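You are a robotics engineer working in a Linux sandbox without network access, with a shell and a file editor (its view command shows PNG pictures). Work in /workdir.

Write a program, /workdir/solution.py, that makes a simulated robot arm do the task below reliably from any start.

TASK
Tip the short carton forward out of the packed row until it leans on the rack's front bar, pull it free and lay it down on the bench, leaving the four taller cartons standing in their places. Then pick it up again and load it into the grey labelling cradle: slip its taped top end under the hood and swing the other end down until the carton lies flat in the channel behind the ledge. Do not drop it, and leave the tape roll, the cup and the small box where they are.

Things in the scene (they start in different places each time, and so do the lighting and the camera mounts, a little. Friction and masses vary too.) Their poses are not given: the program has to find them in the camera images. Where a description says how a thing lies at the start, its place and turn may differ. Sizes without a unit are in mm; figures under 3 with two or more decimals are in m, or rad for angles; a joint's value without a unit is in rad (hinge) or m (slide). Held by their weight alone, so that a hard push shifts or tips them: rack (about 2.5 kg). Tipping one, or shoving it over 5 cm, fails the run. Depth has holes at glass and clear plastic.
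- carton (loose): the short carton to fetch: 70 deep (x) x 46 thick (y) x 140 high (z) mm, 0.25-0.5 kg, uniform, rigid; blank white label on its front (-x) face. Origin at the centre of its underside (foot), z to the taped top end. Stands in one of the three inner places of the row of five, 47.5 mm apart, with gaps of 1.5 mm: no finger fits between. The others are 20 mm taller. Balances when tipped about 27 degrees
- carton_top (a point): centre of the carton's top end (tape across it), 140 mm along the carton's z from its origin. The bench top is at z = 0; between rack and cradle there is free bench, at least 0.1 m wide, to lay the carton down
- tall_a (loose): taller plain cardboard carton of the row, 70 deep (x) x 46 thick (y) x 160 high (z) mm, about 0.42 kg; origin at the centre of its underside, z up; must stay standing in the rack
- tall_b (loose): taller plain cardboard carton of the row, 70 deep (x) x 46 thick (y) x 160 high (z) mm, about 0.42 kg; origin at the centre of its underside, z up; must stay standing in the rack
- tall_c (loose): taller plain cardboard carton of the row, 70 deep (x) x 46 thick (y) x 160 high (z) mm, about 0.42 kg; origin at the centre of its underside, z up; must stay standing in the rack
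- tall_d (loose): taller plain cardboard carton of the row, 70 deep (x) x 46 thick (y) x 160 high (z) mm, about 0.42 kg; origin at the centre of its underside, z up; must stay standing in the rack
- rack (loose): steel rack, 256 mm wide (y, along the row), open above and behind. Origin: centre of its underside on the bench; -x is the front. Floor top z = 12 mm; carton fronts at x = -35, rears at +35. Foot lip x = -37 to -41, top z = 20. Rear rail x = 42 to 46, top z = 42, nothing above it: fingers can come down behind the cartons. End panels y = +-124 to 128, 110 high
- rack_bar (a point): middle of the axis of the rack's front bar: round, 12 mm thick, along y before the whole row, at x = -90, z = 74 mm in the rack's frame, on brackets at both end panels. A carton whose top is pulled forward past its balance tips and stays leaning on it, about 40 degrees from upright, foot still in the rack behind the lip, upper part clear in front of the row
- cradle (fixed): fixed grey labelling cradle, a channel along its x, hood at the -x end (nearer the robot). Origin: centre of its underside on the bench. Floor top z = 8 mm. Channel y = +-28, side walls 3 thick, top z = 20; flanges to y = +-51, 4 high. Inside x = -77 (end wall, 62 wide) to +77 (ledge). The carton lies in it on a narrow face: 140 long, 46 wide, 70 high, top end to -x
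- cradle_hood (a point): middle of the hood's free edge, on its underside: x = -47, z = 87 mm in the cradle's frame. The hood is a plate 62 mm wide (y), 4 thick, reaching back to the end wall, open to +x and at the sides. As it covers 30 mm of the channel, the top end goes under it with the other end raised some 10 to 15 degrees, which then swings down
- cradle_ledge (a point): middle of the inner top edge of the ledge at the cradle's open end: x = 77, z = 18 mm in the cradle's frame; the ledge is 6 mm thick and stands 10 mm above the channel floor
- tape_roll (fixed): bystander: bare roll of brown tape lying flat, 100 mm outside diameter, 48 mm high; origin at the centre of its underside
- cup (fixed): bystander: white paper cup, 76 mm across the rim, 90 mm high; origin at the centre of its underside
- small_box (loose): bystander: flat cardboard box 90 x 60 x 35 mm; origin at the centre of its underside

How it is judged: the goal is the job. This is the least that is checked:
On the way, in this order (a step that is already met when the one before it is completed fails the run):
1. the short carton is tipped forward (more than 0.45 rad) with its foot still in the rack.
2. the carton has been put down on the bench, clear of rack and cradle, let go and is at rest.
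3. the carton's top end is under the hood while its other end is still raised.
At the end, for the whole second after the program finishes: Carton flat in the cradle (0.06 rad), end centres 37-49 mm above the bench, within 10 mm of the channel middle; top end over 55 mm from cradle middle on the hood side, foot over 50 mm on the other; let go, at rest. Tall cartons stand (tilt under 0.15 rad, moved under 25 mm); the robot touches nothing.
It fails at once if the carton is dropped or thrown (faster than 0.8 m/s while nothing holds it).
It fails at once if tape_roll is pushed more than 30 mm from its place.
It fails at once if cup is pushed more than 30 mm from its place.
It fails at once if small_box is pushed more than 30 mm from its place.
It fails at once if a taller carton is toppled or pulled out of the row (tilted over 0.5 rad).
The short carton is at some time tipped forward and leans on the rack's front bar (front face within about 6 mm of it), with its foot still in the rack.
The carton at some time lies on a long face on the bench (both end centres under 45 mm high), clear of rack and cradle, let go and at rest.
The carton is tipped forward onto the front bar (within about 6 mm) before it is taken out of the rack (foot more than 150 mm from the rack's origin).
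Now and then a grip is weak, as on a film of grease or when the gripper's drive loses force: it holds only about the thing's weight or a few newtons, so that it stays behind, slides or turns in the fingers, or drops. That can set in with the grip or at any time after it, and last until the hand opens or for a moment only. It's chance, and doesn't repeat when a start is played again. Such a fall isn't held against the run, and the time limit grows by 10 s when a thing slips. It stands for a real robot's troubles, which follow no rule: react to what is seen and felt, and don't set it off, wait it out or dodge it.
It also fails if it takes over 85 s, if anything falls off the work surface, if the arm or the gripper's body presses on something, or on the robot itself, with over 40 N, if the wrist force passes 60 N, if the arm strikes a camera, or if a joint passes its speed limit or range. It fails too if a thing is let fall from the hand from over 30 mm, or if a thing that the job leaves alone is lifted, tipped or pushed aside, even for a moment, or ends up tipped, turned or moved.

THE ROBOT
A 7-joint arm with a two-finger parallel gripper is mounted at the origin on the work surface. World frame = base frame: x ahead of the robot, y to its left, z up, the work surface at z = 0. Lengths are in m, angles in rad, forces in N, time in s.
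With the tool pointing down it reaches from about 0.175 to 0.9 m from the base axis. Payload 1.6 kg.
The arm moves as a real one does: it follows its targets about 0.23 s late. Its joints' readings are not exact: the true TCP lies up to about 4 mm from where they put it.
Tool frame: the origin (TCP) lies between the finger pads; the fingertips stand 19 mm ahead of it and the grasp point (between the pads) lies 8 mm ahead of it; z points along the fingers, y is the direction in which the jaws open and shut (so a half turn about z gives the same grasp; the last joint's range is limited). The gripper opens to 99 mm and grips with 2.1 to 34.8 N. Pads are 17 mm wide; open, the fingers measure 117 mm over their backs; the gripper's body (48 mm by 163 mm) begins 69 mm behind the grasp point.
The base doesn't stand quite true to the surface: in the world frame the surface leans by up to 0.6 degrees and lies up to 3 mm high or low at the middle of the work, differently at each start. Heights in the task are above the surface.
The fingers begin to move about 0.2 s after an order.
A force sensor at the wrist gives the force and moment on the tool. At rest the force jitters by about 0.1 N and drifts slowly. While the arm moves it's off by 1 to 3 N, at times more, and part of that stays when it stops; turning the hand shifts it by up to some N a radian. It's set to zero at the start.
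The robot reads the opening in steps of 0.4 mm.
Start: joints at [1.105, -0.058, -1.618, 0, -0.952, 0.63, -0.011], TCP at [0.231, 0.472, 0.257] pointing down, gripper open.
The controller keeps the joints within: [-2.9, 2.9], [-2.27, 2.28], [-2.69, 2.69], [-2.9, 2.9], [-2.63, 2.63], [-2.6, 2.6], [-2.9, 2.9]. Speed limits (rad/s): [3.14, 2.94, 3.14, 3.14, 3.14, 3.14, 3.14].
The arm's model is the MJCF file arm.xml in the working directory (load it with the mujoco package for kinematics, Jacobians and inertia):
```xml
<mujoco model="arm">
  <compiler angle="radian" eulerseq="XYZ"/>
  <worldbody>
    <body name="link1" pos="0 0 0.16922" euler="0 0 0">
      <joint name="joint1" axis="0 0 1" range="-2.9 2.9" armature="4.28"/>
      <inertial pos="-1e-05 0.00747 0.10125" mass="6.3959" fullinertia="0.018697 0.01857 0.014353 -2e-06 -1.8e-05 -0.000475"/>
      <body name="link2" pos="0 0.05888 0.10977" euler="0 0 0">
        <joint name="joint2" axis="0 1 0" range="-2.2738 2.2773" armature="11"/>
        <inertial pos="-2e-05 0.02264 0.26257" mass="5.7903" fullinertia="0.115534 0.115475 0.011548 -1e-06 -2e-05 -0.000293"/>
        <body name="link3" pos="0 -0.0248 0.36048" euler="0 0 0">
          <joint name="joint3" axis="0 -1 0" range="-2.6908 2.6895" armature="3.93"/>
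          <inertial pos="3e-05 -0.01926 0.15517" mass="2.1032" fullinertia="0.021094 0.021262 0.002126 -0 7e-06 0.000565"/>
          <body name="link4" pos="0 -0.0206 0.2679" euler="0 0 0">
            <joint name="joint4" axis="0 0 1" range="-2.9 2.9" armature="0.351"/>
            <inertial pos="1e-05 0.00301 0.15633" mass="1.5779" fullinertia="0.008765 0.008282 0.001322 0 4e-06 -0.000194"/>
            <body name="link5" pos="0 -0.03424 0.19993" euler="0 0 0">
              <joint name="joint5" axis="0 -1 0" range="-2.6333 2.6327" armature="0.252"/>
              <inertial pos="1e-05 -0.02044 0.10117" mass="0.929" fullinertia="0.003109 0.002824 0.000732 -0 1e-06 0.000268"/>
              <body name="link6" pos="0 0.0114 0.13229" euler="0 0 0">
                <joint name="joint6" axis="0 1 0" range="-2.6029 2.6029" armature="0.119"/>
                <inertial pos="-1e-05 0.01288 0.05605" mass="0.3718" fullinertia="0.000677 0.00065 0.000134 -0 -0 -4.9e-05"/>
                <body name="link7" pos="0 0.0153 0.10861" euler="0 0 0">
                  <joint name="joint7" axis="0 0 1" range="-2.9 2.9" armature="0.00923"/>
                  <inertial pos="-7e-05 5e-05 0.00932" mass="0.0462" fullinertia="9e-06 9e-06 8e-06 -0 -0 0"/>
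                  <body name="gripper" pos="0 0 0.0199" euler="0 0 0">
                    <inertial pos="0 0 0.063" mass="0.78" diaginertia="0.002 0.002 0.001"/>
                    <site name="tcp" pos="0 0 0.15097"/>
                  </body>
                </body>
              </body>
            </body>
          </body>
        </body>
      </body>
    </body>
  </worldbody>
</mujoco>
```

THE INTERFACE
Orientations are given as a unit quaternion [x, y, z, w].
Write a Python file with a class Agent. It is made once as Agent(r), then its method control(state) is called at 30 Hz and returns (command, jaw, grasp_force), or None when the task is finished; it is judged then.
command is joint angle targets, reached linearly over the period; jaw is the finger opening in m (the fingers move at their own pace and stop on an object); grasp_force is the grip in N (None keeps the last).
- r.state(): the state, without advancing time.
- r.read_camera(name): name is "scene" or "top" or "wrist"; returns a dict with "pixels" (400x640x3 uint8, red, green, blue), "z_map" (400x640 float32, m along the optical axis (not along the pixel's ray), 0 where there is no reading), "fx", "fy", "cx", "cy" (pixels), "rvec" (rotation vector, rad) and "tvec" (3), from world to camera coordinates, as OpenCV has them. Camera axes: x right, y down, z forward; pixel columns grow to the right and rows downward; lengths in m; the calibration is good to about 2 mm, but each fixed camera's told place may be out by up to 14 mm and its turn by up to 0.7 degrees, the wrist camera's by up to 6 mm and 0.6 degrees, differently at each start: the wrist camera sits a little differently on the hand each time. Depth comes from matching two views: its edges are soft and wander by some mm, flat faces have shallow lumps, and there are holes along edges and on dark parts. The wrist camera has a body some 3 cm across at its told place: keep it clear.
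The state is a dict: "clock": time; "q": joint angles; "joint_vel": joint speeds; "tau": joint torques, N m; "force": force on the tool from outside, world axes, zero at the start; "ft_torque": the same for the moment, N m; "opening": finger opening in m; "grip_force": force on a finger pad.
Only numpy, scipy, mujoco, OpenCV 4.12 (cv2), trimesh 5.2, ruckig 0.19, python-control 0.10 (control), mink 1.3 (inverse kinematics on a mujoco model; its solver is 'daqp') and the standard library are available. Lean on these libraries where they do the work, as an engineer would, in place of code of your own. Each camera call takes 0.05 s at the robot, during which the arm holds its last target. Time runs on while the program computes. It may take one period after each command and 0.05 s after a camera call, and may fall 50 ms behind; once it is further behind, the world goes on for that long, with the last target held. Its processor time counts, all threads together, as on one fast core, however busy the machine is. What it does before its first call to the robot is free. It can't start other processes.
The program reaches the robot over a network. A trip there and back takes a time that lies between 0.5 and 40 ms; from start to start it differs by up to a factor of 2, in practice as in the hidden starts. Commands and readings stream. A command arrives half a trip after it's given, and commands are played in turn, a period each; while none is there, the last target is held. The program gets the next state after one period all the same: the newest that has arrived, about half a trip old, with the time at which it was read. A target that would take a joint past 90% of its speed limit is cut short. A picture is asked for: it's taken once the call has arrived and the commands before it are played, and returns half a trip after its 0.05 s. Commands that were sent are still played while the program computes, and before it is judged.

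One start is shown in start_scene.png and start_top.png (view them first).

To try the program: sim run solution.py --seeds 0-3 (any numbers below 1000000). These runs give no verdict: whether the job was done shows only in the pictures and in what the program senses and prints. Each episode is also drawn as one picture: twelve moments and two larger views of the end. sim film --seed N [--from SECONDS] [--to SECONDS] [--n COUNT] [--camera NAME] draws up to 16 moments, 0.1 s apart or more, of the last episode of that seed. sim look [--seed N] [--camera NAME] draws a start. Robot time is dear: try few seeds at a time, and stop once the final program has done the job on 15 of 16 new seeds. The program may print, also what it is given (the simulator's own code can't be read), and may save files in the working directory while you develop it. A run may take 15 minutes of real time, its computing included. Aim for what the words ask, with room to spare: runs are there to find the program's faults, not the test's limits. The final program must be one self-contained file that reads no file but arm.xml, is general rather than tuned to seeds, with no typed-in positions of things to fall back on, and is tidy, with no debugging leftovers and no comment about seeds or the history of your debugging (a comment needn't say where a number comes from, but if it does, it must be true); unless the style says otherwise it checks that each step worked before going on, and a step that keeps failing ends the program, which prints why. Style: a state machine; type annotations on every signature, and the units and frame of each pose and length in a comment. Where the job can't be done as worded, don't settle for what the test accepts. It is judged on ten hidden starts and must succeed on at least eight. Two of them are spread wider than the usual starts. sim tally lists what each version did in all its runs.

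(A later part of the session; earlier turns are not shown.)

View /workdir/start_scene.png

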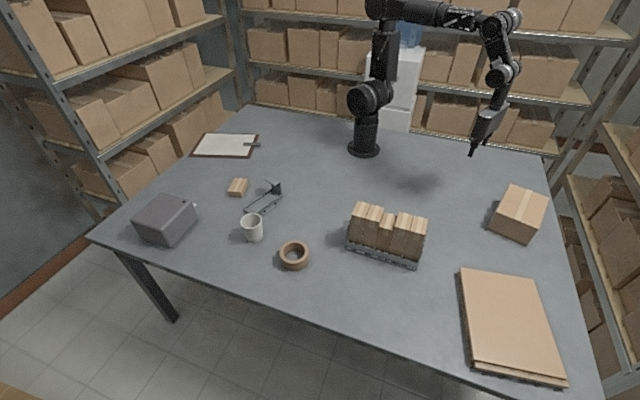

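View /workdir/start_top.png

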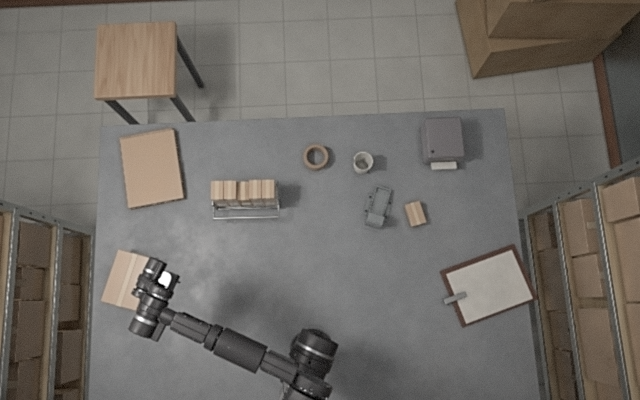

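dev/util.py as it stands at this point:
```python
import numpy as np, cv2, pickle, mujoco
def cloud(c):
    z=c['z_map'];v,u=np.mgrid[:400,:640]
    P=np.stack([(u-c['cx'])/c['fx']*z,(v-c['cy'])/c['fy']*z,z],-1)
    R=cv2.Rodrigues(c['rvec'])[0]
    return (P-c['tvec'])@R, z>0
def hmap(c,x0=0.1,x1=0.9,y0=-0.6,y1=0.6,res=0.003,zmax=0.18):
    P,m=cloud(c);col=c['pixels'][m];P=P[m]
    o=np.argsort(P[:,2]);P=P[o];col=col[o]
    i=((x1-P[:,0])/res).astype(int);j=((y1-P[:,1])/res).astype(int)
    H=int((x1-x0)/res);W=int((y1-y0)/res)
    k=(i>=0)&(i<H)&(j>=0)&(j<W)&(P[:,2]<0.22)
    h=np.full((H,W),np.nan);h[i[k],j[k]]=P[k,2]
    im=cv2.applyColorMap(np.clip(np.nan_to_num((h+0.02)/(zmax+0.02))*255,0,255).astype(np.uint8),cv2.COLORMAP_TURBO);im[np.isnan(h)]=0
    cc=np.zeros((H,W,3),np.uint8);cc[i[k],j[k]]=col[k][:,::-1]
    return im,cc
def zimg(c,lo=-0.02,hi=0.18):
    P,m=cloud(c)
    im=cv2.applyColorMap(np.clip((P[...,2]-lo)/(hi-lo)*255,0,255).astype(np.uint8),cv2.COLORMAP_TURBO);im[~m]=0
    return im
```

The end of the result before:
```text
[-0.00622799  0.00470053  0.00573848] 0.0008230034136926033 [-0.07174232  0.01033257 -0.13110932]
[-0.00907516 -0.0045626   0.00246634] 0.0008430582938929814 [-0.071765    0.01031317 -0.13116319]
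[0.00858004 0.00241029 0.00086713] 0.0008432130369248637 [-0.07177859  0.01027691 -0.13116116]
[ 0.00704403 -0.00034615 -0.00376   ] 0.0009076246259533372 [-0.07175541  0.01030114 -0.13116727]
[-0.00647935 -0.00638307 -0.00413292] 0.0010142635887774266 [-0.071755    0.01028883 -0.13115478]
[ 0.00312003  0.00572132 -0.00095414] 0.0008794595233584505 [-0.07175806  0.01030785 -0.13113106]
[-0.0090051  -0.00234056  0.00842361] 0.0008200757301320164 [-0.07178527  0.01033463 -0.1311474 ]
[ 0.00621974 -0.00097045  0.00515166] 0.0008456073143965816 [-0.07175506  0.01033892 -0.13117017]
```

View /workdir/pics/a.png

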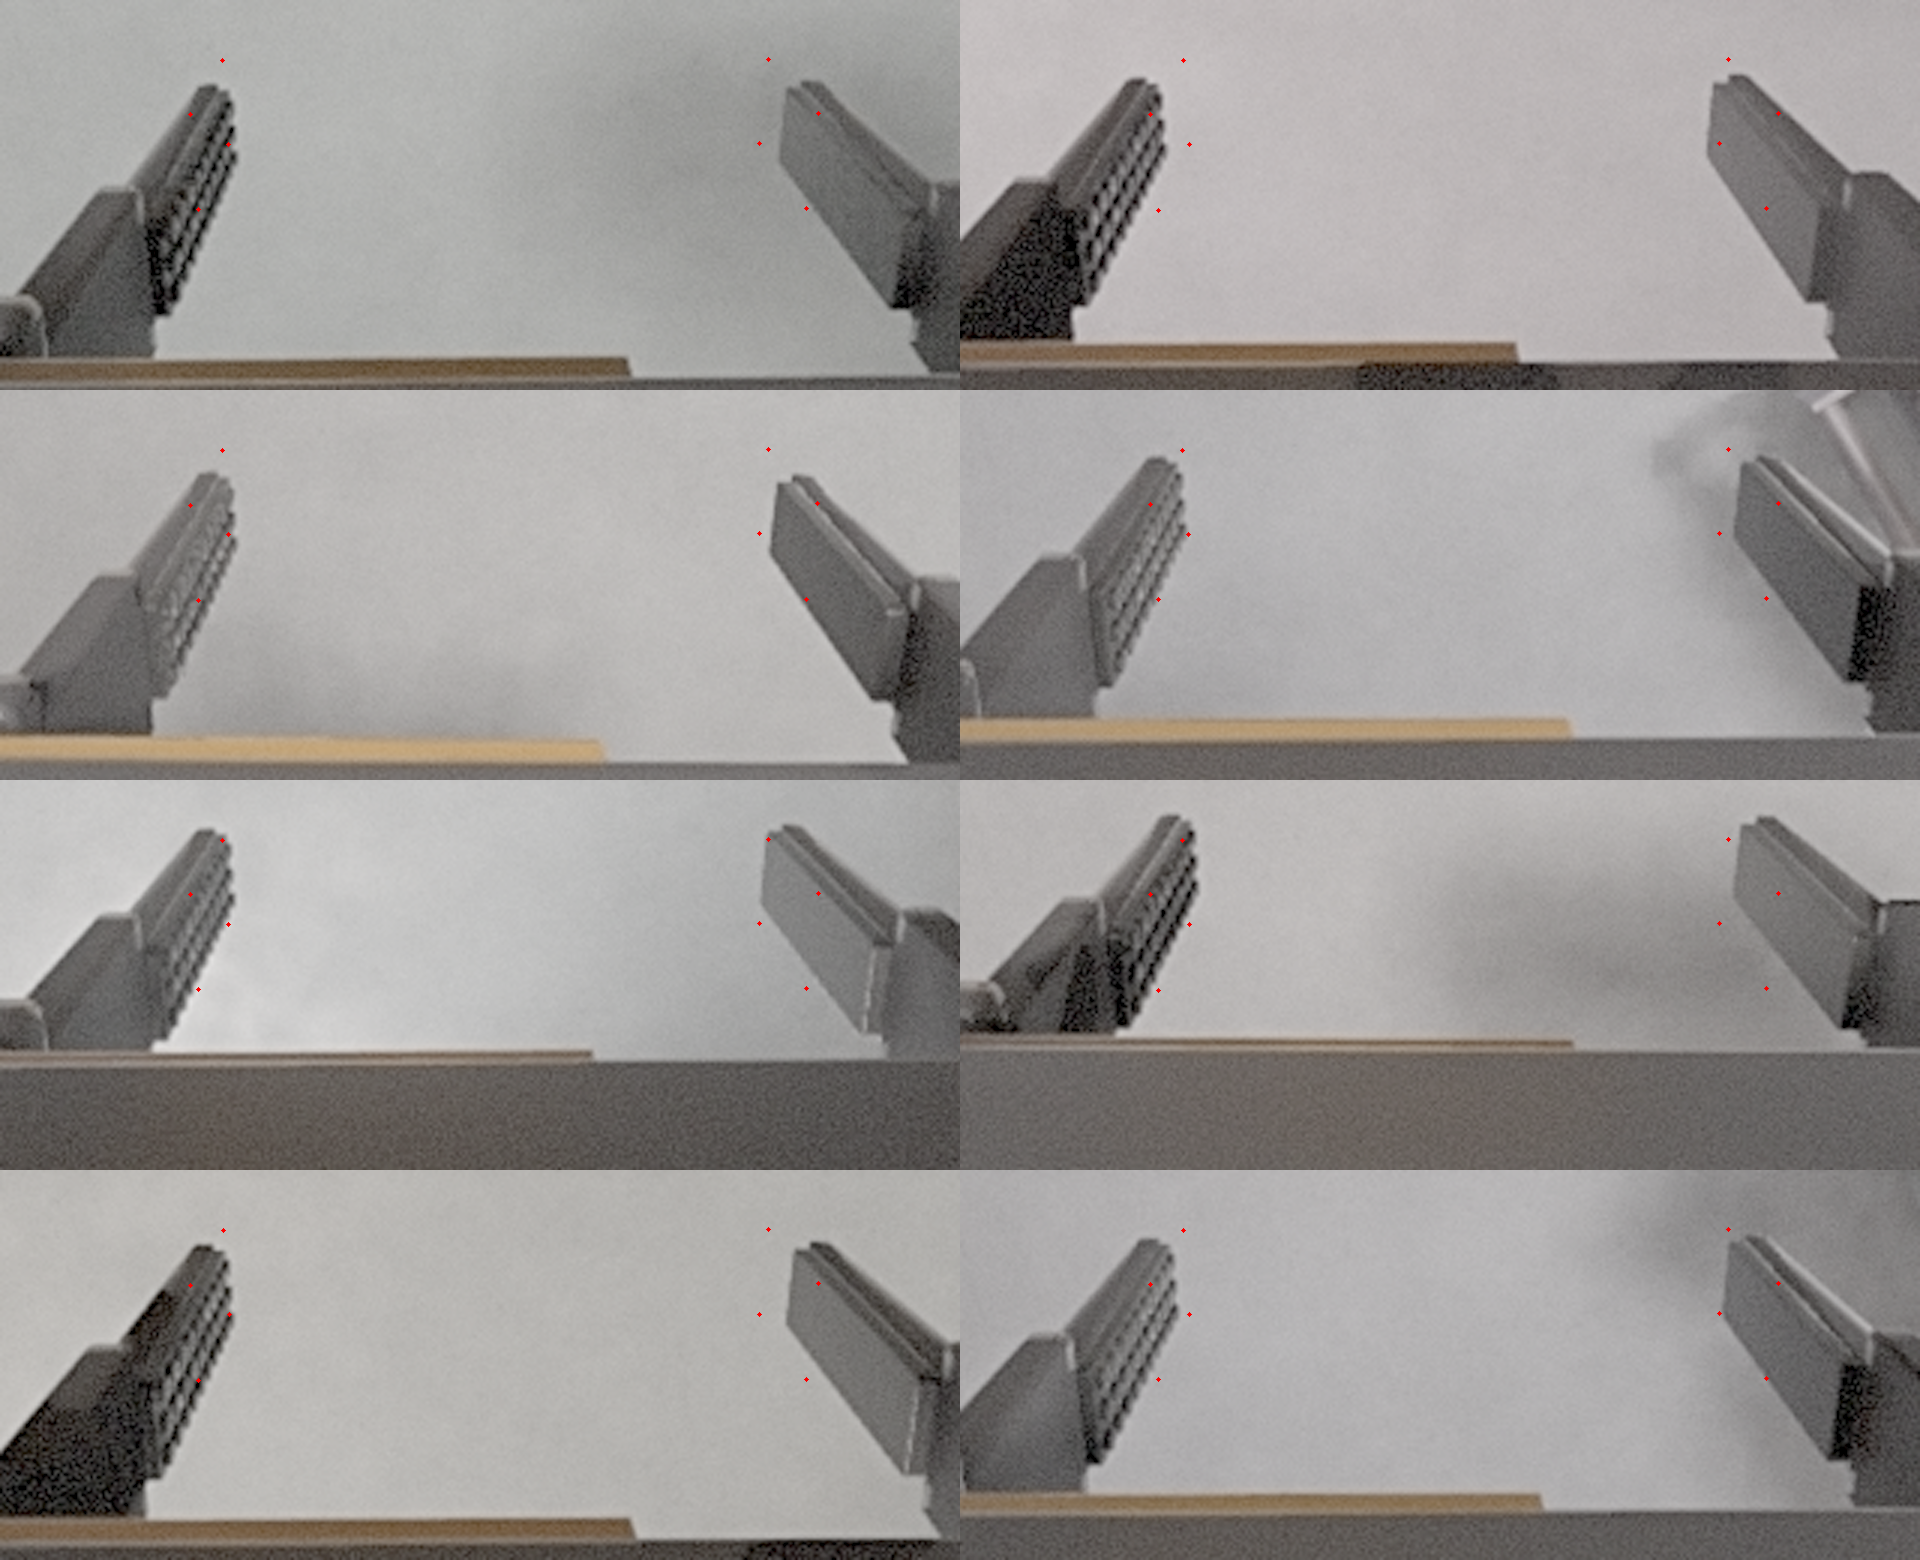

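```bash
cd /workdir; python -c "import matplotlib" ; cat > dev/v3.py <<'E'
from util import *
m=mujoco.MjModel.from_xml_path('arm.xml');D=mujoco.MjData(m)
rows=[]
for i in range(8):
    d=pickle.load(open(f'data/s{i}.pkl','rb'));c=d['wrist']
    D.qpos[:]=d['state']['q'];mujoco.mj_forward(m,D)
    p=D.site_xpos[0];R=D.site_xmat[0].reshape(3,3)
    P,k=cloud(c);P=(P-p)@R;k&=P[...,2]<0.04;Q=P[k]*1000
    print(c['z_map'][k].min())
    def pl(a,b,W,sel):
        im=np.full((600,W*5,3),255,np.uint8)
        for g in range(-100,101,10):
            cv2.line(im,((g+W//2)*5,0),((g+W//2)*5,600),(200,200,200) if g else (0,0,255));cv2.line(im,(0,(g+90)*5),(W*5,(g+90)*5),(200,200,200) if g else (0,0,255))
        u=((Q[sel,a]+W//2)*5).astype(int);v=((Q[sel,b]+90)*5).astype(int);k=(u>=0)&(u<W*5)&(v>=0)&(v<600);im[v[k],u[k]]=0
        return im
    rows.append(np.hstack([pl(1,2,200,Q[:,0]>-35),pl(0,2,80,Q[:,1]>40),pl(0,2,80,Q[:,1]<-40)]))
cv2.imwrite('pics/a.png',np.vstack(rows[:3]))
E
python dev/v3.py
```

View /workdir/pics/a.png

```text
0.05513673
0.053898796
0.056886643
0.05123062
0.050315652
0.050000414
0.05180656
0.051138557
```

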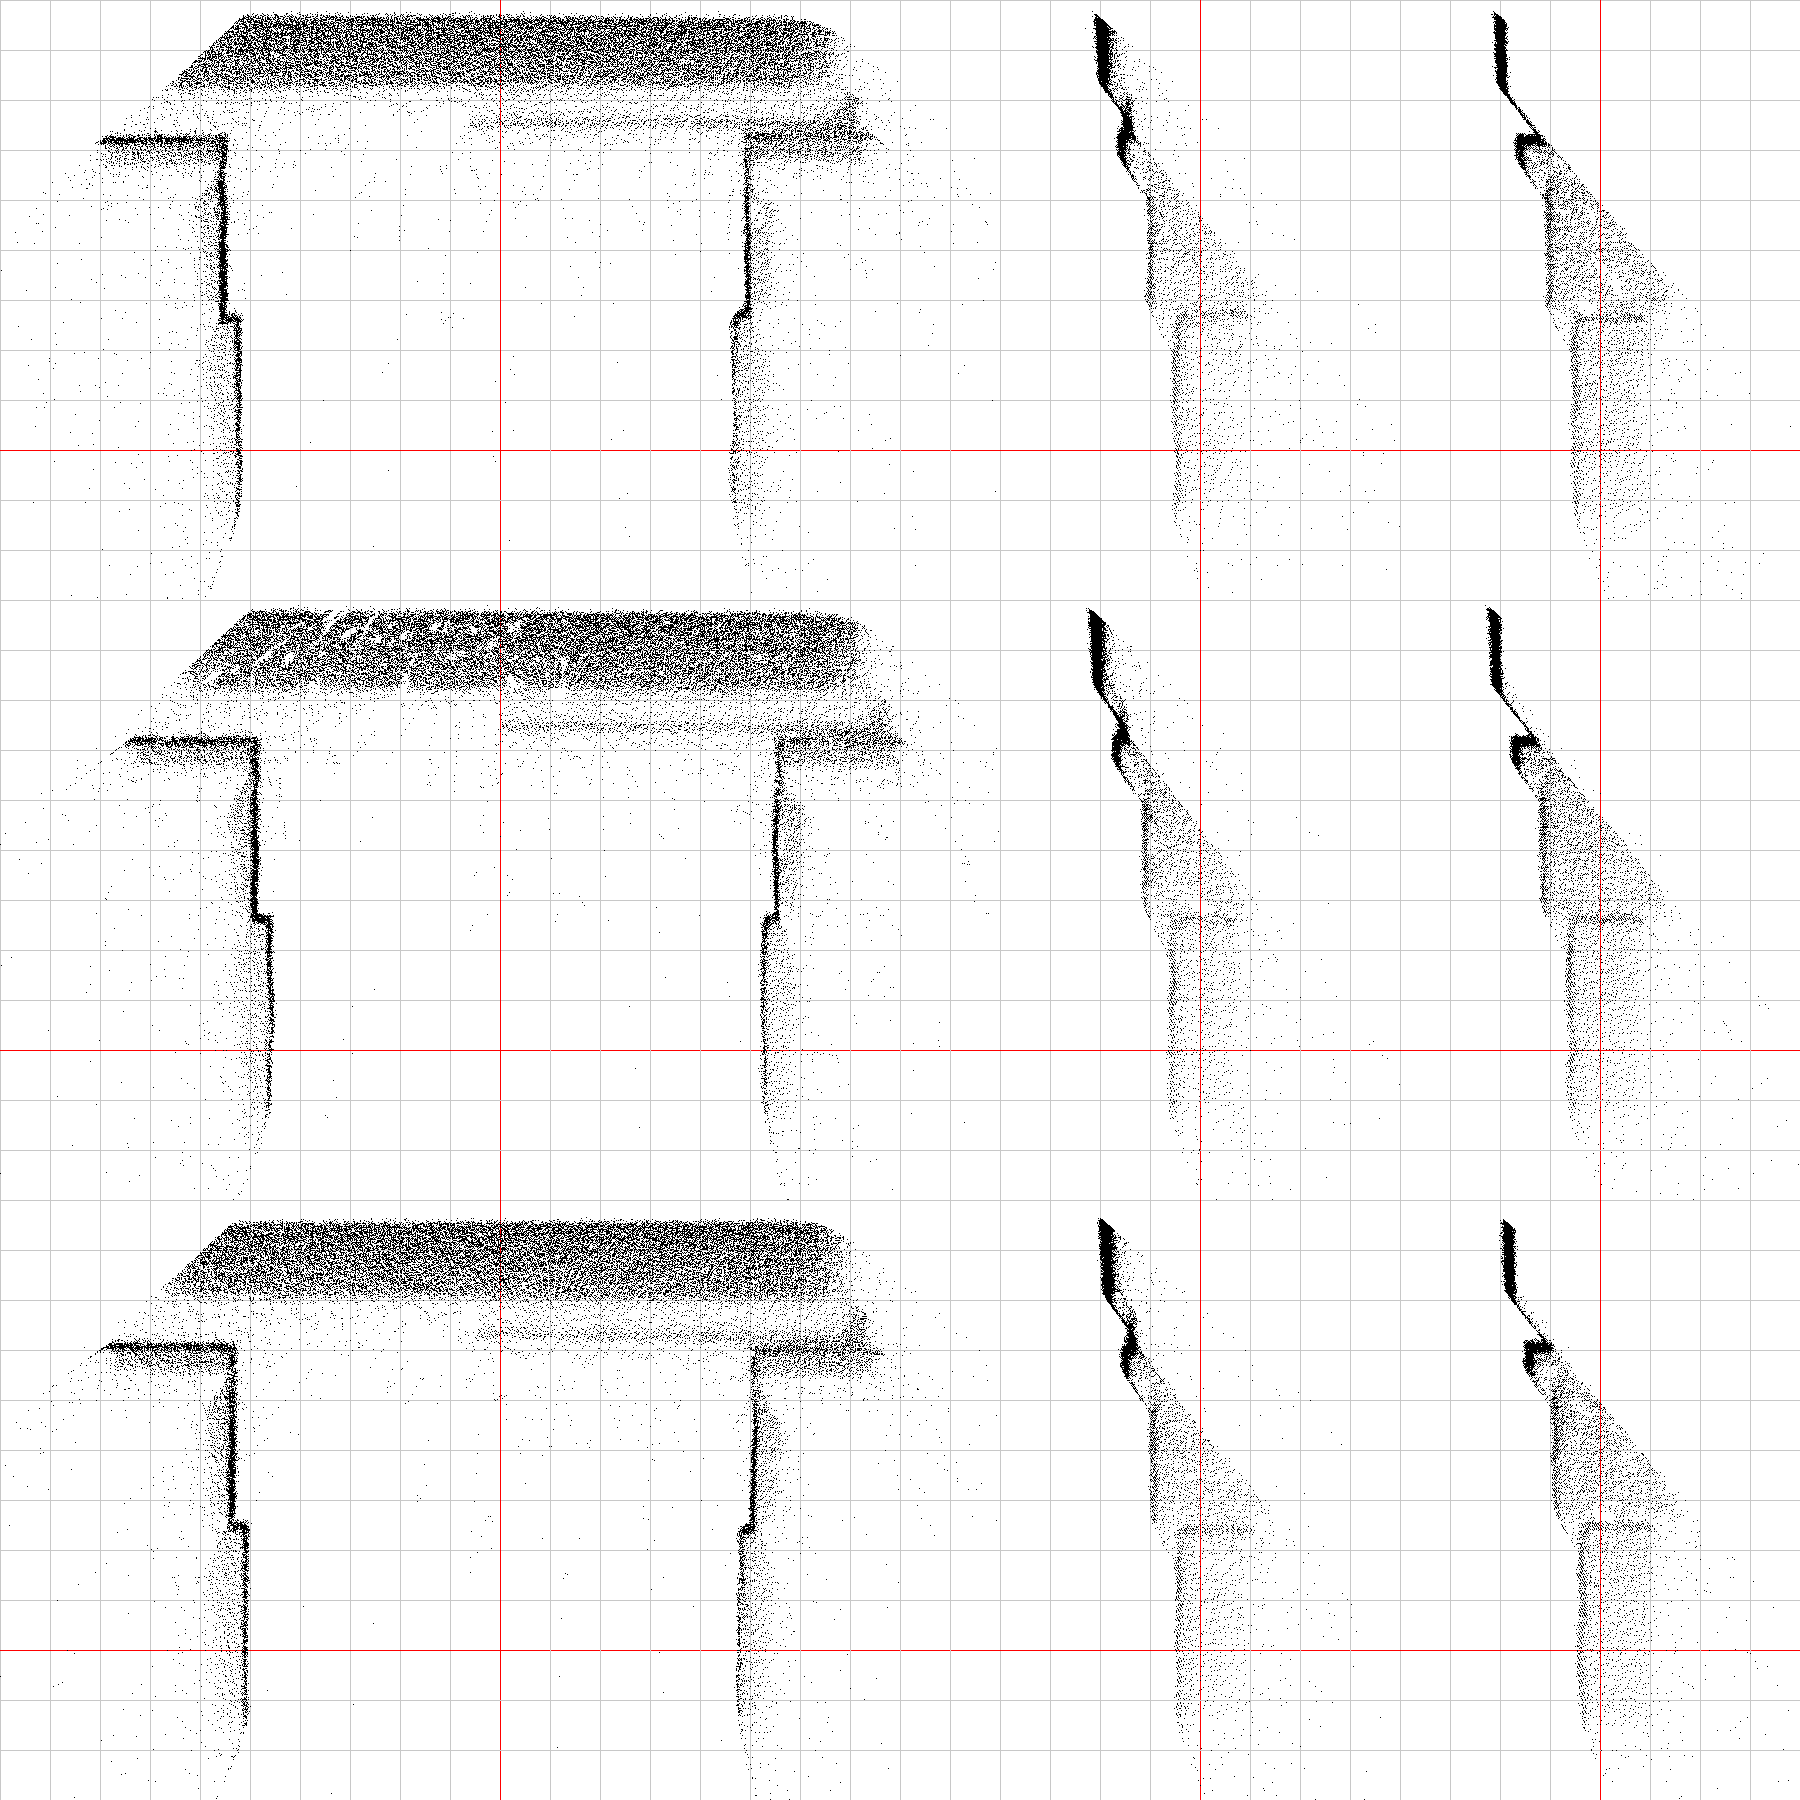

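```bash
cd /workdir; cat > dev/v4.py <<'E'
from util import *
np.set_printoptions(precision=2,suppress=True,linewidth=200)
m=mujoco.MjModel.from_xml_path('arm.xml');D=mujoco.MjData(m)
def mode(v,w=0.8):
    h,e=np.histogram(v,np.arange(v.min()-1,v.max()+1,.5));c=e[np.argmax(np.convolve(h,[1,2,1],'same'))]+.25
    for _ in range(10):
        W=np.exp(-.5*((v-c)/w)**2);c=(W*v).sum()/W.sum()
    return c
A=[]
for i in range(8):
    d=pickle.load(open(f'data/s{i}.pkl','rb'));c=d['wrist']
    D.qpos[:]=d['state']['q'];mujoco.mj_forward(m,D)
    p=D.site_xpos[0];R=D.site_xmat[0].reshape(3,3)
    P,k=cloud(c);P=(P-p)@R;k&=P[...,2]<0.04;Q=P[k]*1000;x,y,z=Q.T
    f=[]
    for s in(-1,1):
        yy=s*y
        ys=mode(yy[(z>-55)&(z<-33)&(yy>40)])
        zc=mode(z[(yy>ys+3)&(yy<ys+20)&(z>-68)&(z<-54)])
        yp=mode(yy[(z>-20)&(z<10)&(yy>40)])
        xs=mode(x[(z>-48)&(z<-32)&(yy>ys+1.5)&(yy<ys+8)])
        xp=mode(x[(z>-18)&(z<8)&(yy>yp+1.5)&(yy<yp+6)])
        k=(z>-22)&(z<5)&(abs(yy-yp)<1);xm=np.percentile(x[k],[3,97])
        zp=mode(z[(z>-34)&(z<-20)&(yy>yp+.8)&(yy<ys-.8)&(x>xp+2)])
        xb=mode(x[(z<-76)&(z>-82)&(yy>20)&(yy<50)])
        f.append([s*ys,s*yp,zc,zp,xs,xp,*xm,xb])
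    f=np.array(f);A.append(f);print(f.T.ravel())
A=np.array(A);print('ys yp zc zp xs xp xlo xhi xb');print(A.mean(0).T.ravel())
E
python dev/v4.py
```

```text
[-55.44  49.56 -52.35  47.11 -61.84 -62.79 -26.21 -27.15 -10.13  -9.83  -5.05  -4.85  -4.69  -4.36   8.47   9.39 -19.76 -19.64]
[-49.04  55.32 -46.07  52.91 -61.65 -62.05 -26.08 -26.17 -11.39 -10.93  -6.03  -5.62  -6.    -5.53   7.9    7.87 -20.83 -20.68]
[-53.63  51.01 -51.04  48.24 -60.54 -60.04 -24.77 -24.31  -8.93  -9.32  -3.83  -4.28  -3.52  -3.91  10.22   9.69 -18.29 -18.7 ]
[-53.64  51.4  -50.67  48.79 -62.87 -63.67 -27.34 -27.61 -13.75 -13.83  -8.37  -8.59  -8.06  -8.22   5.91   4.73 -23.19 -23.31]
[-53.67  51.94 -50.73  49.34 -55.47 -56.08 -20.32 -20.47 -14.68 -14.16  -9.19  -9.1   -8.91  -8.44   4.74   5.26 -24.25 -23.93]
[-54.6   50.26 -52.03  47.5  -58.15 -58.01 -22.55 -22.1  -16.93 -17.83 -11.89 -12.37 -11.41 -11.99   1.99   0.48 -26.72 -27.12]
[-54.99  49.77 -52.13  47.34 -64.8  -65.3  -29.07 -29.59 -13.52 -13.1   -8.09  -7.92  -7.87  -7.56   5.7    5.8  -22.85 -22.73]
[-51.05  53.46 -48.51  50.59 -62.48 -62.2  -26.9  -26.63 -13.93 -13.42  -8.6   -8.    -8.27  -7.73   5.51   5.69 -23.45 -23.1 ]
ys yp zc zp xs xp xlo xhi xb
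[-53.26  51.59 -50.44  48.98 -60.97 -61.27 -25.4  -25.5  -12.91 -12.8   -7.63  -7.59  -7.34  -7.22   6.3    6.11 -22.42 -22.4 ]
```

```bash
cd /workdir; cat > dev/v5.py <<'E'
from util import *
from scipy import ndimage
np.set_printoptions(precision=3,suppress=True,linewidth=200)
def plane(P):
    k=(abs(P[:,2])<0.04)&(P[:,0]>0.15)&(P[:,0]<0.8)&(abs(P[:,1])<0.6);Q=P[k][::5];A=np.c_[Q[:,:2],np.ones(len(Q))];k=np.ones(len(Q),bool)
    for t in(0.02,0.012,0.01,0.01):
        s=np.linalg.lstsq(A[k],Q[k,2],rcond=None)[0];k=abs(A@s-Q[:,2])<t
    return s
ims=[]
for i in range(8):
    d=pickle.load(open(f'data/s{i}.pkl','rb'));print(i)
    for n in('top',):
        c=d[n];P,k=cloud(c);s=plane(P[k]);h=P[...,2]-P[...,:2]@s[:2]-s[2]
        m=k&(h>0.06)&(h<0.2)&(P[...,0]>0.15)&(P[...,0]<0.9)&(abs(P[...,1])<0.65)
        L,N=ndimage.label(m,np.ones((3,3)))
        for j in range(1,N+1):
            q=L==j
            if q.sum()<20: continue
            r=cv2.minAreaRect(P[q][:,:2].astype(np.float32))
            print('  ',n,q.sum(),np.array(r[0]),np.array(r[1]),round(r[2]),np.percentile(h[q],[50,90]),c['pixels'][q].mean(0).round())
    ims.append(np.hstack([hmap(d['top'],res=0.005)[0],hmap(d['scene'],res=.005)[0]]))
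cv2.imwrite('pics/a.png',cv2.resize(np.vstack([np.hstack(ims[i:i+2]) for i in range(0,8,2)]),None,fx=2,fy=2,interpolation=0))
E
python dev/v5.py; python - <<'E'
import mink,inspect,ruckig
print(inspect.signature(mink.solve_ik)); print(inspect.signature(mink.FrameTask.__init__)); print(inspect.signature(mink.ConfigurationLimit.__init__))
E
```

View /workdir/pics/a.png

```text
0
   top 1613 [ 0.806 -0.566] [0.163 0.189] 87 [0.102 0.111] [106. 105. 105.]
   top 1410 [0.682 0.126] [0.262 0.104] 83 [0.159 0.174] [164. 145. 127.]
   top 163 [ 0.421 -0.122] [0.044 0.064] 8 [0.083 0.094] [119. 119. 119.]
   top 23 [0.402 0.581] [0.072 0.01 ] 74 [0.103 0.178] [85. 84. 82.]
   top 75 [0.376 0.632] [0.055 0.053] 22 [0.109 0.14 ] [197. 174. 154.]
1
   top 1595 [ 0.792 -0.535] [0.157 0.186] 90 [0.104 0.115] [121. 120. 120.]
   top 1432 [0.618 0.186] [0.085 0.257] 16 [0.158 0.174] [159. 140. 121.]
   top 103 [ 0.478 -0.144] [0.062 0.03 ] 76 [0.086 0.096] [125. 124. 125.]
   top 33 [0.348 0.637] [0.025 0.042] 87 [0.107 0.13 ] [203. 180. 158.]
2
   top 1656 [ 0.806 -0.554] [0.169 0.185] 89 [0.106 0.117] [97. 94. 94.]
   top 22 [ 0.832 -0.223] [0.017 0.032] 0 [0.064 0.07 ] [114. 112. 108.]
   top 1449 [0.582 0.122] [0.248 0.1  ] 87 [0.16  0.174] [145. 128. 112.]
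   top 143 [ 0.572 -0.118] [0.061 0.041] 80 [0.083 0.096] [114. 115. 115.]
   top 114 [0.372 0.631] [0.039 0.074] 89 [0.111 0.12 ] [175. 158. 143.]
   top 55 [0.239 0.642] [0.032 0.066] 69 [0.107 0.159] [161. 142. 126.]
3
   top 1674 [ 0.798 -0.574] [0.152 0.194] 90 [0.105 0.117] [106. 103. 104.]
   top 1448 [0.461 0.247] [0.094 0.265] 10 [0.156 0.171] [149. 133. 117.]
   top 174 [0.332 0.624] [0.052 0.121] 90 [0.108 0.137] [162. 143. 125.]
   top 135 [ 0.359 -0.32 ] [0.063 0.038] 71 [0.085 0.096] [114. 113. 113.]
   top 76 [0.225 0.623] [0.052 0.072] 90 [0.109 0.147] [152. 132. 114.]
4
   top 1736 [ 0.783 -0.564] [0.172 0.193] 89 [0.108 0.121] [109. 107. 108.]
   top 42 [ 0.783 -0.191] [0.059 0.021] 59 [0.066 0.073] [176. 172. 169.]
   top 1433 [0.512 0.314] [0.27  0.088] 87 [0.159 0.175] [137. 121. 106.]
   top 100 [0.351 0.636] [0.05  0.075] 56 [0.097 0.12 ] [129. 110.  94.]
   top 143 [ 0.394 -0.262] [0.066 0.038] 73 [0.082 0.093] [152. 152. 153.]
   top 32 [0.208 0.628] [0.044 0.047] 89 [0.124 0.162] [165. 143. 124.]
5
   top 1563 [ 0.793 -0.565] [0.179 0.162] 2 [0.102 0.114] [95. 95. 94.]
   top 1443 [0.583 0.23 ] [0.097 0.262] 4 [0.157 0.173] [153. 137. 121.]
   top 116 [ 0.404 -0.121] [0.05  0.039] 71 [0.082 0.092] [111. 110. 113.]
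   top 189 [0.345 0.612] [0.075 0.106] 90 [0.099 0.122] [183. 166. 150.]
6
   top 1615 [ 0.805 -0.565] [0.163 0.179] 89 [0.106 0.117] [106. 106. 106.]
   top 1347 [0.658 0.079] [0.093 0.248] 11 [0.154 0.173] [147. 131. 114.]
   top 106 [ 0.531 -0.15 ] [0.052 0.034] 70 [0.083 0.096] [118. 118. 118.]
   top 260 [0.325 0.618] [0.132 0.064] 0 [0.098 0.123] [153. 133. 114.]
   top 34 [0.205 0.639] [0.044 0.022] 5 [0.111 0.136] [160. 138. 119.]
7
   top 1647 [ 0.809 -0.566] [0.183 0.164] 1 [0.104 0.114] [104. 104. 104.]
   top 1483 [0.477 0.245] [0.088 0.266] 3 [0.161 0.176] [146. 129. 115.]
   top 97 [0.354 0.641] [0.041 0.077] 71 [0.113 0.123] [156. 137. 120.]
   top 107 [ 0.349 -0.249] [0.028 0.059] 9 [0.082 0.094] [124. 124. 125.]
   top 22 [0.223 0.632] [0.038 0.042] 79 [0.125 0.166] [150. 130. 113.]
(configuration: mink.configuration.Configuration, tasks: Sequence[mink.tasks.task.BaseTask], dt: float, solver: str, damping: float = 1e-12, safety_break: bool = False, limits: Optional[Sequence[mink.limits.limit.Limit]] = None, constraints: Optional[Sequence[mink.tasks.task.Task]] = None, **kwargs) -> numpy.ndarray
(self, frame_name: 'str | int', frame_type: 'str', position_cost: 'npt.ArrayLike', orientation_cost: 'npt.ArrayLike', gain: 'float' = 1.0, lm_damping: 'float' = 0.0)
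(self, model: mujoco._structs.MjModel, gain: float = 0.95, min_distance_from_limits: float = 0.0)
```

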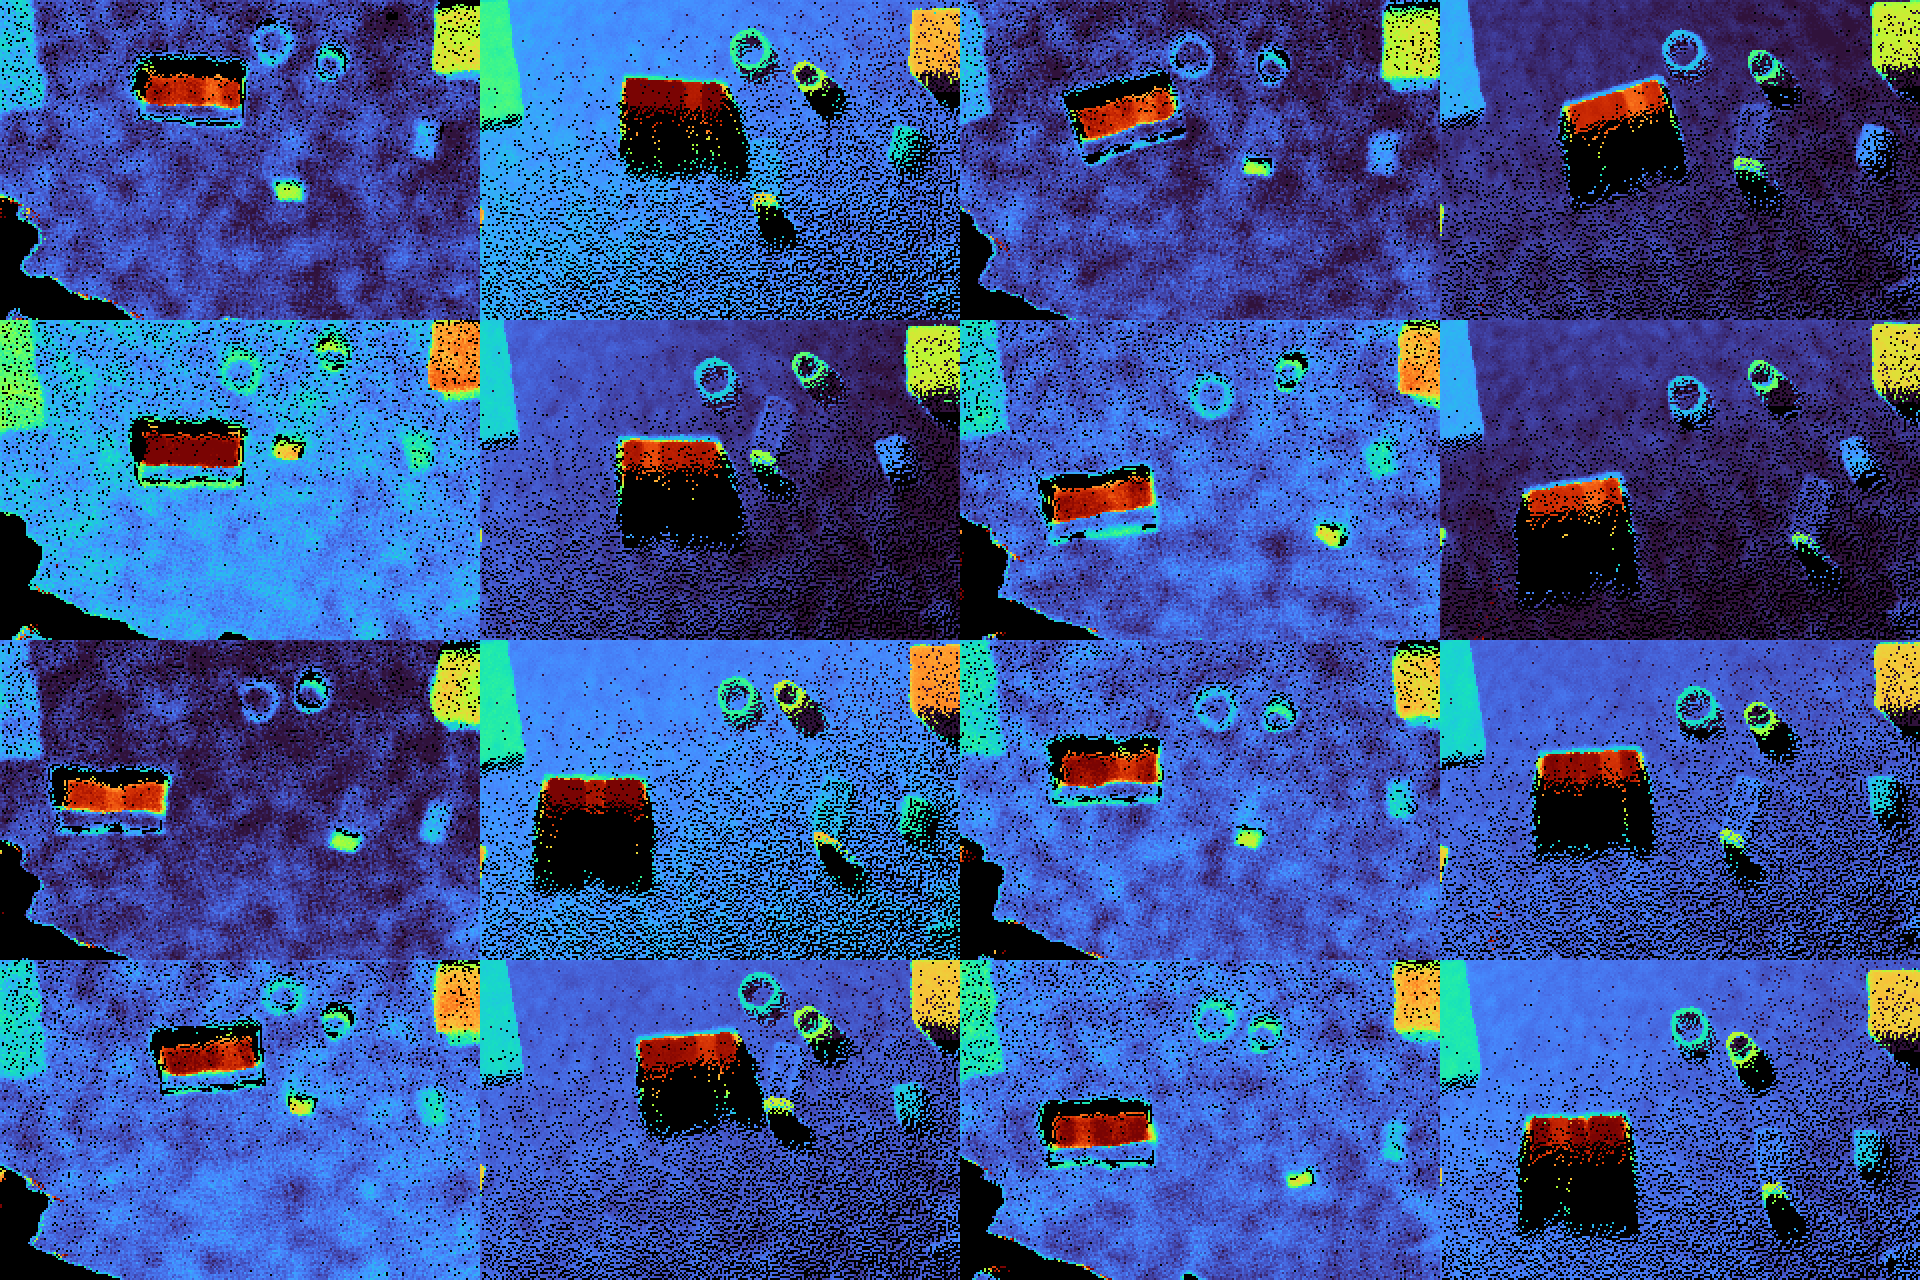

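```bash
cd /workdir; cat > dev/proto.py <<'E'
import numpy as np, cv2, mujoco, mink, ruckig, pickle, time
from scipy import ndimage
from scipy.optimize import least_squares
from scipy.spatial.transform import Rotation as Rot
np.set_printoptions(precision=4,suppress=True,linewidth=200)
DT=1/30
def pose(x=0,y=0,z=0,yaw=0,pitch=0):
    T=np.eye(4);T[:3,:3]=Rot.from_euler('ZY',[yaw,pitch]).as_matrix();T[:3,3]=x,y,z;return T
DOWN=pose(pitch=np.pi)
inv=np.linalg.inv
def ap(T,P): return P@T[:3,:3].T+T[:3,3]
def cloud(c):
    z=c['z_map'];v,u=np.mgrid[:400,:640]
    P=np.stack([(u-c['cx'])/c['fx']*z,(v-c['cy'])/c['fy']*z,z],-1)
    R=cv2.Rodrigues(c['rvec'])[0]
    return (P-c['tvec'])@R, z>0
def plane(P):
    k=(abs(P[:,2])<0.04)&(P[:,0]>0.15)&(P[:,0]<0.8)&(abs(P[:,1])<0.6);Q=P[k][::5];A=np.c_[Q[:,:2],np.ones(len(Q))];k=np.ones(len(Q),bool)
    for t in(0.02,0.012,0.01,0.01):
        s=np.linalg.lstsq(A[k],Q[k,2],rcond=None)[0];k=abs(A@s-Q[:,2])<t
    return s
def mode(v,w=0.8):
    h,e=np.histogram(v,np.arange(v.min()-1,v.max()+1,.5));c=e[np.argmax(np.convolve(h,[1,2,1],'same'))]+.25
    for _ in range(10):
        W=np.exp(-.5*((v-c)/w)**2);c=(W*v).sum()/W.sum()
    return c
def sdf(P,B):
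    B=np.array(B);c=(B[:,::2]+B[:,1::2])/2;h=(B[:,1::2]-B[:,::2])/2
    q=abs(P[:,None]-c)-h
    return (np.linalg.norm(np.maximum(q,0),axis=2)+np.minimum(q.max(2),0)).min(1)
class Agent:
    def __init__(s,r):
        s.r=r;s.m=mujoco.MjModel.from_xml_path('arm.xml');s.c=mink.Configuration(s.m)
        s.t=mink.FrameTask('tcp','site',30.,10.);s.p=mink.PostureTask(s.m,np.array([0,0.01,0.01,0.01,.03,.03,0]))
        s.p.set_target(np.array([0,-0.058,-1.618,0,-0.952,0.63,0]));s.lim=[mink.ConfigurationLimit(s.m,min_distance_from_limits=0.08)]
        s.g=s.run();s.q=None;s.jaw=0.099;s.f=35;s.log=[];s.pics={}
    def fk(s,q):
        s.c.update(q);return s.c.get_transform_frame_to_world('tcp','site').as_matrix()
    def ik(s,T,q,n=2):
        s.c.update(q);s.t.set_target(mink.SE3.from_matrix(T))
        for _ in range(n): s.c.integrate_inplace(mink.solve_ik(s.c,[s.t,s.p],1.,'daqp',damping=3e-3,limits=s.lim),1.)
        return s.c.q.copy()
    def control(s,st):
        s.st=st
        if s.q is None: s.q=st['q'].copy();s.T=s.fk(s.q)
        try: next(s.g)
        except StopIteration:
            pickle.dump((s.pics,s.log),open(f'data/p_{s.key}.pkl','wb'));return None
        s.log.append((st,s.q.copy(),s.T.copy(),s.fk(st['q'])))
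        return s.q,s.jaw,s.f
    def wait(s,t):
        for _ in range(round(t/DT)): yield
    def move(s,Ts,v=0.35,a=1.0):
        Ts=[s.T]+list(Ts);R=Rot.from_matrix([T[:3,:3] for T in Ts]);P=np.array([T[:3,3] for T in Ts])
        d=np.maximum(np.linalg.norm(np.diff(P,axis=0),axis=1),0.25*(R[:-1].inv()*R[1:]).magnitude())+1e-6;S=np.r_[0,np.cumsum(d)]
        from scipy.spatial.transform import Slerp
        sl=Slerp(S,R);i=ruckig.InputParameter(1);i.current_position=[0];i.target_position=[S[-1]];i.max_velocity=[v];i.max_acceleration=[a];i.max_jerk=[a*8]
        tr=ruckig.Trajectory(1);ruckig.Ruckig(1).calculate(i,tr)
        for t in np.arange(DT,tr.duration+DT,DT):
            u=np.clip(tr.at_time(min(t,tr.duration))[0][0],0,S[-1]);T=np.eye(4);T[:3,:3]=sl(u).as_matrix();T[:3,3]=[np.interp(u,S,P[:,k]) for k in range(3)]
            s.T=T;s.q=s.ik(T,s.q);yield
    def snap(s,name,cam='wrist'):
        c=s.r.read_camera(cam);st=s.r.state();T=s.fk(st['q']);s.pics[name]=(c,T,st);P,k=cloud(c)
        if cam=='wrist':P=P+T[:3,:3]@s.off
        print(name,round(st['clock'],2),'err',(T[:3,3]-s.T[:3,3])*1000,st['force'],st['opening'],st['grip_force'])
        return P,k
    def run(s):
        s.off=np.zeros(3)
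        P,k=s.snap('top','top');s.key=int(abs(s.pics['top'][0]['tvec'][0])*1e7)%100000
        pl=plane(P[k]);h=P[...,2]-P[...,:2]@pl[:2]-pl[2]
        m=k&(h>0.06)&(h<0.2)&(P[...,0]>0.15)&(P[...,0]<0.9)&(abs(P[...,1])<0.5)
        L,N=ndimage.label(m,np.ones((3,3)))
        for j in range(1,N+1):
            q=L==j;n=q.sum()
            if n>800 and np.median(h[q])>0.14:
                Q=P[q&(h>0.13)][:,:2];c=Q.mean(0);v=np.linalg.eigh(np.cov(Q.T))[1][:,0];v*=np.sign(v[0]);rack=pose(*c,yaw=np.arctan2(v[1],v[0]))
            if 70<n<250 and abs(np.median(h[q])-0.084)<0.01: hood=P[q].mean(0)
        P,k=s.snap('cal');x,y,z=ap(inv(s.T),P[k]).T*1000;f=[]
        for g in(-1,1):
            yy=g*y;ys=mode(yy[(z>-55)&(z<-33)&(yy>40)]);f.append([mode(x[(z>-48)&(z<-32)&(yy>ys+1.5)&(yy<ys+8)]),g*ys,mode(z[(yy>ys+3)&(yy<ys+20)&(z>-68)&(z<-54)])])
        s.off=(np.array([-12.5,0,-61.1])-np.mean(f,0))/1000;print(s.off);s.pics['off']=s.off
        for n,dx,z in(('c1',0.08,0.24),('c2',0.09,0.16),('c3',0.05,0.13)):
            yield from s.move([pose(hood[0]+dx,hood[1]-0.01,z,-0.15)@DOWN]);yield from s.wait(.6);s.snap(n)
        yield from s.move([pose(hood[0]+dx,hood[1]-0.01,0.28,-0.15)@DOWN,rack@pose(0.05,0,0.29)@DOWN]);yield from s.wait(.6)
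        P,k=s.snap('r1');Q=ap(inv(rack),P[k][::7]);Q=Q[(abs(Q[:,0])<0.07)&(abs(Q[:,1])<0.16)&(Q[:,2]>0.115)&(Q[:,2]<0.2)]
        zs=[np.median(Q[(abs(Q[:,0])<0.015)&(abs(Q[:,1]-i*.0475)<0.015),2]) for i in(-1,0,1)];sl=np.argmin(zs)-1;print(zs)
        B=[[-.035,.035,i*.0475-.0237,i*.0475+.0237,0,.152 if i==sl else .172] for i in range(-2,3)]
        p=np.zeros(4)
        for fs in(0.005,0.001): p=least_squares(lambda p:sdf(ap(inv(pose(*p)),Q),B),p,loss='cauchy',f_scale=fs,max_nfev=15).x
        print(p);rack=rack@pose(*p);s.pics['rack']=rack;s.pics['slot']=sl;S=rack@pose(y=sl*.0475)
        s.jaw=0
        yield from s.move([S@pose(0.056,0,0.21)@DOWN]);yield from s.wait(.8);s.snap('r2')
        yield from s.move([S@pose(0.056,0,0.156)@DOWN],0.1)
        path=[S@pose(-.035+.07*np.cos(a)-.125*np.sin(a)+0.0085,0,0.012+.07*np.sin(a)+.125*np.cos(a)+0.019)@DOWN for a in np.radians(np.arange(0,35,2))]
        yield from s.move(path,0.06);yield from s.wait(.6);s.snap('r3')
        yield from s.move([S@pose(-0.03,0,0.215)@DOWN],0.15);s.jaw=0.099
        yield from s.move([S@pose(-0.09,0,0.24)@DOWN]);yield from s.wait(.8);s.snap('l1');s.snap('l1t','top')
        yield from s.move([S@pose(-0.17,0,0.24)@DOWN]);yield from s.wait(.6);s.snap('l2');s.jaw=0.075
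        yield from s.move([S@pose(-0.06,0,0.2)@DOWN]);yield from s.wait(.6);s.snap('l3')
        yield from s.move([S@pose(-0.06,0,0.122)@DOWN],0.1);yield from s.wait(.6);s.snap('g0');s.jaw=0;yield from s.wait(1.2);s.snap('g1')
        yield from s.move([S@pose(-0.063,0,0.132)@DOWN,S@pose(-0.14,0,0.23)@DOWN],0.08);yield from s.wait(.6);s.snap('h1')
        G=pose(0.36,0.0,0.12,yaw=-1.3,pitch=-np.radians(50))@DOWN
        yield from s.move([pose(0.36,0,0.23,yaw=-.6,pitch=-.5)@DOWN,G]);yield from s.wait(.6);s.snap('h2');s.snap('h2s','scene')
        yield from s.move([pose(z=-0.055)@G],0.1);yield from s.wait(.5);f0=s.st['force'].copy()
        for _ in s.move([pose(z=-0.09)@G],0.015):
            yield
            if s.st['force'][2]-f0[2]>4:print('contact',s.st['clock']);break
        yield from s.wait(.8);s.snap('p0');s.jaw=0.099;yield from s.wait(1);s.snap('p1')
        yield from s.move([s.T@pose(z=-0.08),pose(0.36,-0.03,0.17,-1.3)@DOWN]);yield from s.wait(.6);s.snap('b1');s.snap('b1t','top');s.snap('b1s','scene')
E
sim run dev/proto.py --seeds 5; ls pics data
```

```text
seed 5: ran (34.47 s, 0.18 s of it while the program computed)
  peaks (forces smoothed over 0.04 s; joint_speed as a share of its limit): {'wrist_N': 45.44, 'joint_speed': 0.71}
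  printed:
    top 0.06 err [-0.0138 -0.0305 -0.052 ] [ 0.0005 -0.1404 -0.0426] 0.09926399999999999 0.0
    cal 0.11 err [-0.0298 -0.0254 -0.0402] [-0.1051 -0.0544 -0.0858] 0.09926399999999999 0.0
    [ 0.0049  0.0022 -0.003 ]
    c1 3.11 err [-0.1524  0.3776  0.1882] [ 0.3037 -0.2068 -0.042 ] 0.09888799999999999 0.0
    c2 4.5 err [ 0.1554 -0.0415  0.4574] [ 0.4837 -0.0895  0.0064] 0.09888799999999999 0.0
    c3 5.76 err [ 0.1587 -0.0129 -0.0263] [ 0.5334 -0.4666 -0.1887] 0.09888799999999999 0.0
    r1 8.49 err [-0.1282 -0.3584  0.3101] [ 0.5554 -0.1076 -0.2054] 0.09888799999999999 0.0
    [np.float64(0.15152805285834914), np.float64(0.17162058063307029), np.float64(0.17189981097591794)]
    [ 0.0056  0.0025 -0.0004 -0.0157]
    r2 10.22 err [0.0306 0.0919 0.1299] [ 0.4525 -0.095  -0.0687] 0.000376 0.0
    r3 13.46 err [ 0.0567 -0.0844 -0.1559] [ 0.5863 -0.3531  0.1554] 0.000376 0.0
    l1 15.55 err [ 0.0491  0.0008 -0.0844] [ 0.4465 -0.1056 -0.0397] 0.09888799999999999 0.0
    l1t 15.61 err [ 0.064  -0.0235 -0.0307] [ 0.2659 -0.2101  0.0244] 0.09888799999999999 0.0
    l2 17.0 err [ 0.0853  0.0125 -0.2937] [ 0.6171 -0.0185  0.2009] 0.09888799999999999 0.0
    l3 18.49 err [0.0225 0.1542 0.5766] [ 0.497  -0.2788 -0.062 ] 0.074824 0.0
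    g0 20.19 err [ 0.1305 -0.0035  0.2842] [ 0.4372 -0.2125  0.2251] 0.074824 0.0
    g1 21.45 err [ 0.1631 -0.1408  0.0443] [ 0.5226 -0.3147  0.1913] 0.045871999999999996 34.66609860050539
    h1 24.01 err [-0.0219 -0.0309 -0.3126] [ 0.0939 -0.2779 -4.2903] 0.045871999999999996 34.67041300007622
    h2 26.3 err [ 2.3083  5.4533 -2.1844] [-1.0699 10.7257 -2.6083] 0.045871999999999996 34.73510628018943
    h2s 26.36 err [ 2.3374  5.4945 -2.1894] [-0.9767 10.9721 -2.6644] 0.045871999999999996 34.73513947523827
    contact 29.0583
    p0 29.93 err [2.8757 6.5366 2.2846] [-15.9529  31.3359  28.9021] 0.045871999999999996 34.75092792395117
    p1 30.98 err [-0.2349 -0.2387 -0.1625] [0.4902 0.0428 0.0569] 0.09888799999999999 0.0
    b1 32.98 err [-0.039   0.4812  0.0475] [ 0.5389 -0.5795  0.2027] 0.09888799999999999 0.0
    b1t 33.03 err [-0.0401  0.3492  0.0304] [ 0.2368 -0.667  -0.0192] 0.09888799999999999 0.0
    b1s 33.09 err [-0.0351  0.251   0.0356] [ 0.3822 -0.5722 -0.0075] 0.09888799999999999 0.0
seed 5 drawn, picture: /workdir/pics/film_9_5.png
1 run
data:
p_76935.pkl
s0.pkl
s1.pkl
s2.pkl
s3.pkl
s4.pkl
s5.pkl
s6.pkl
s7.pkl

pics:
a.png
b.png
film_9_5.png
```

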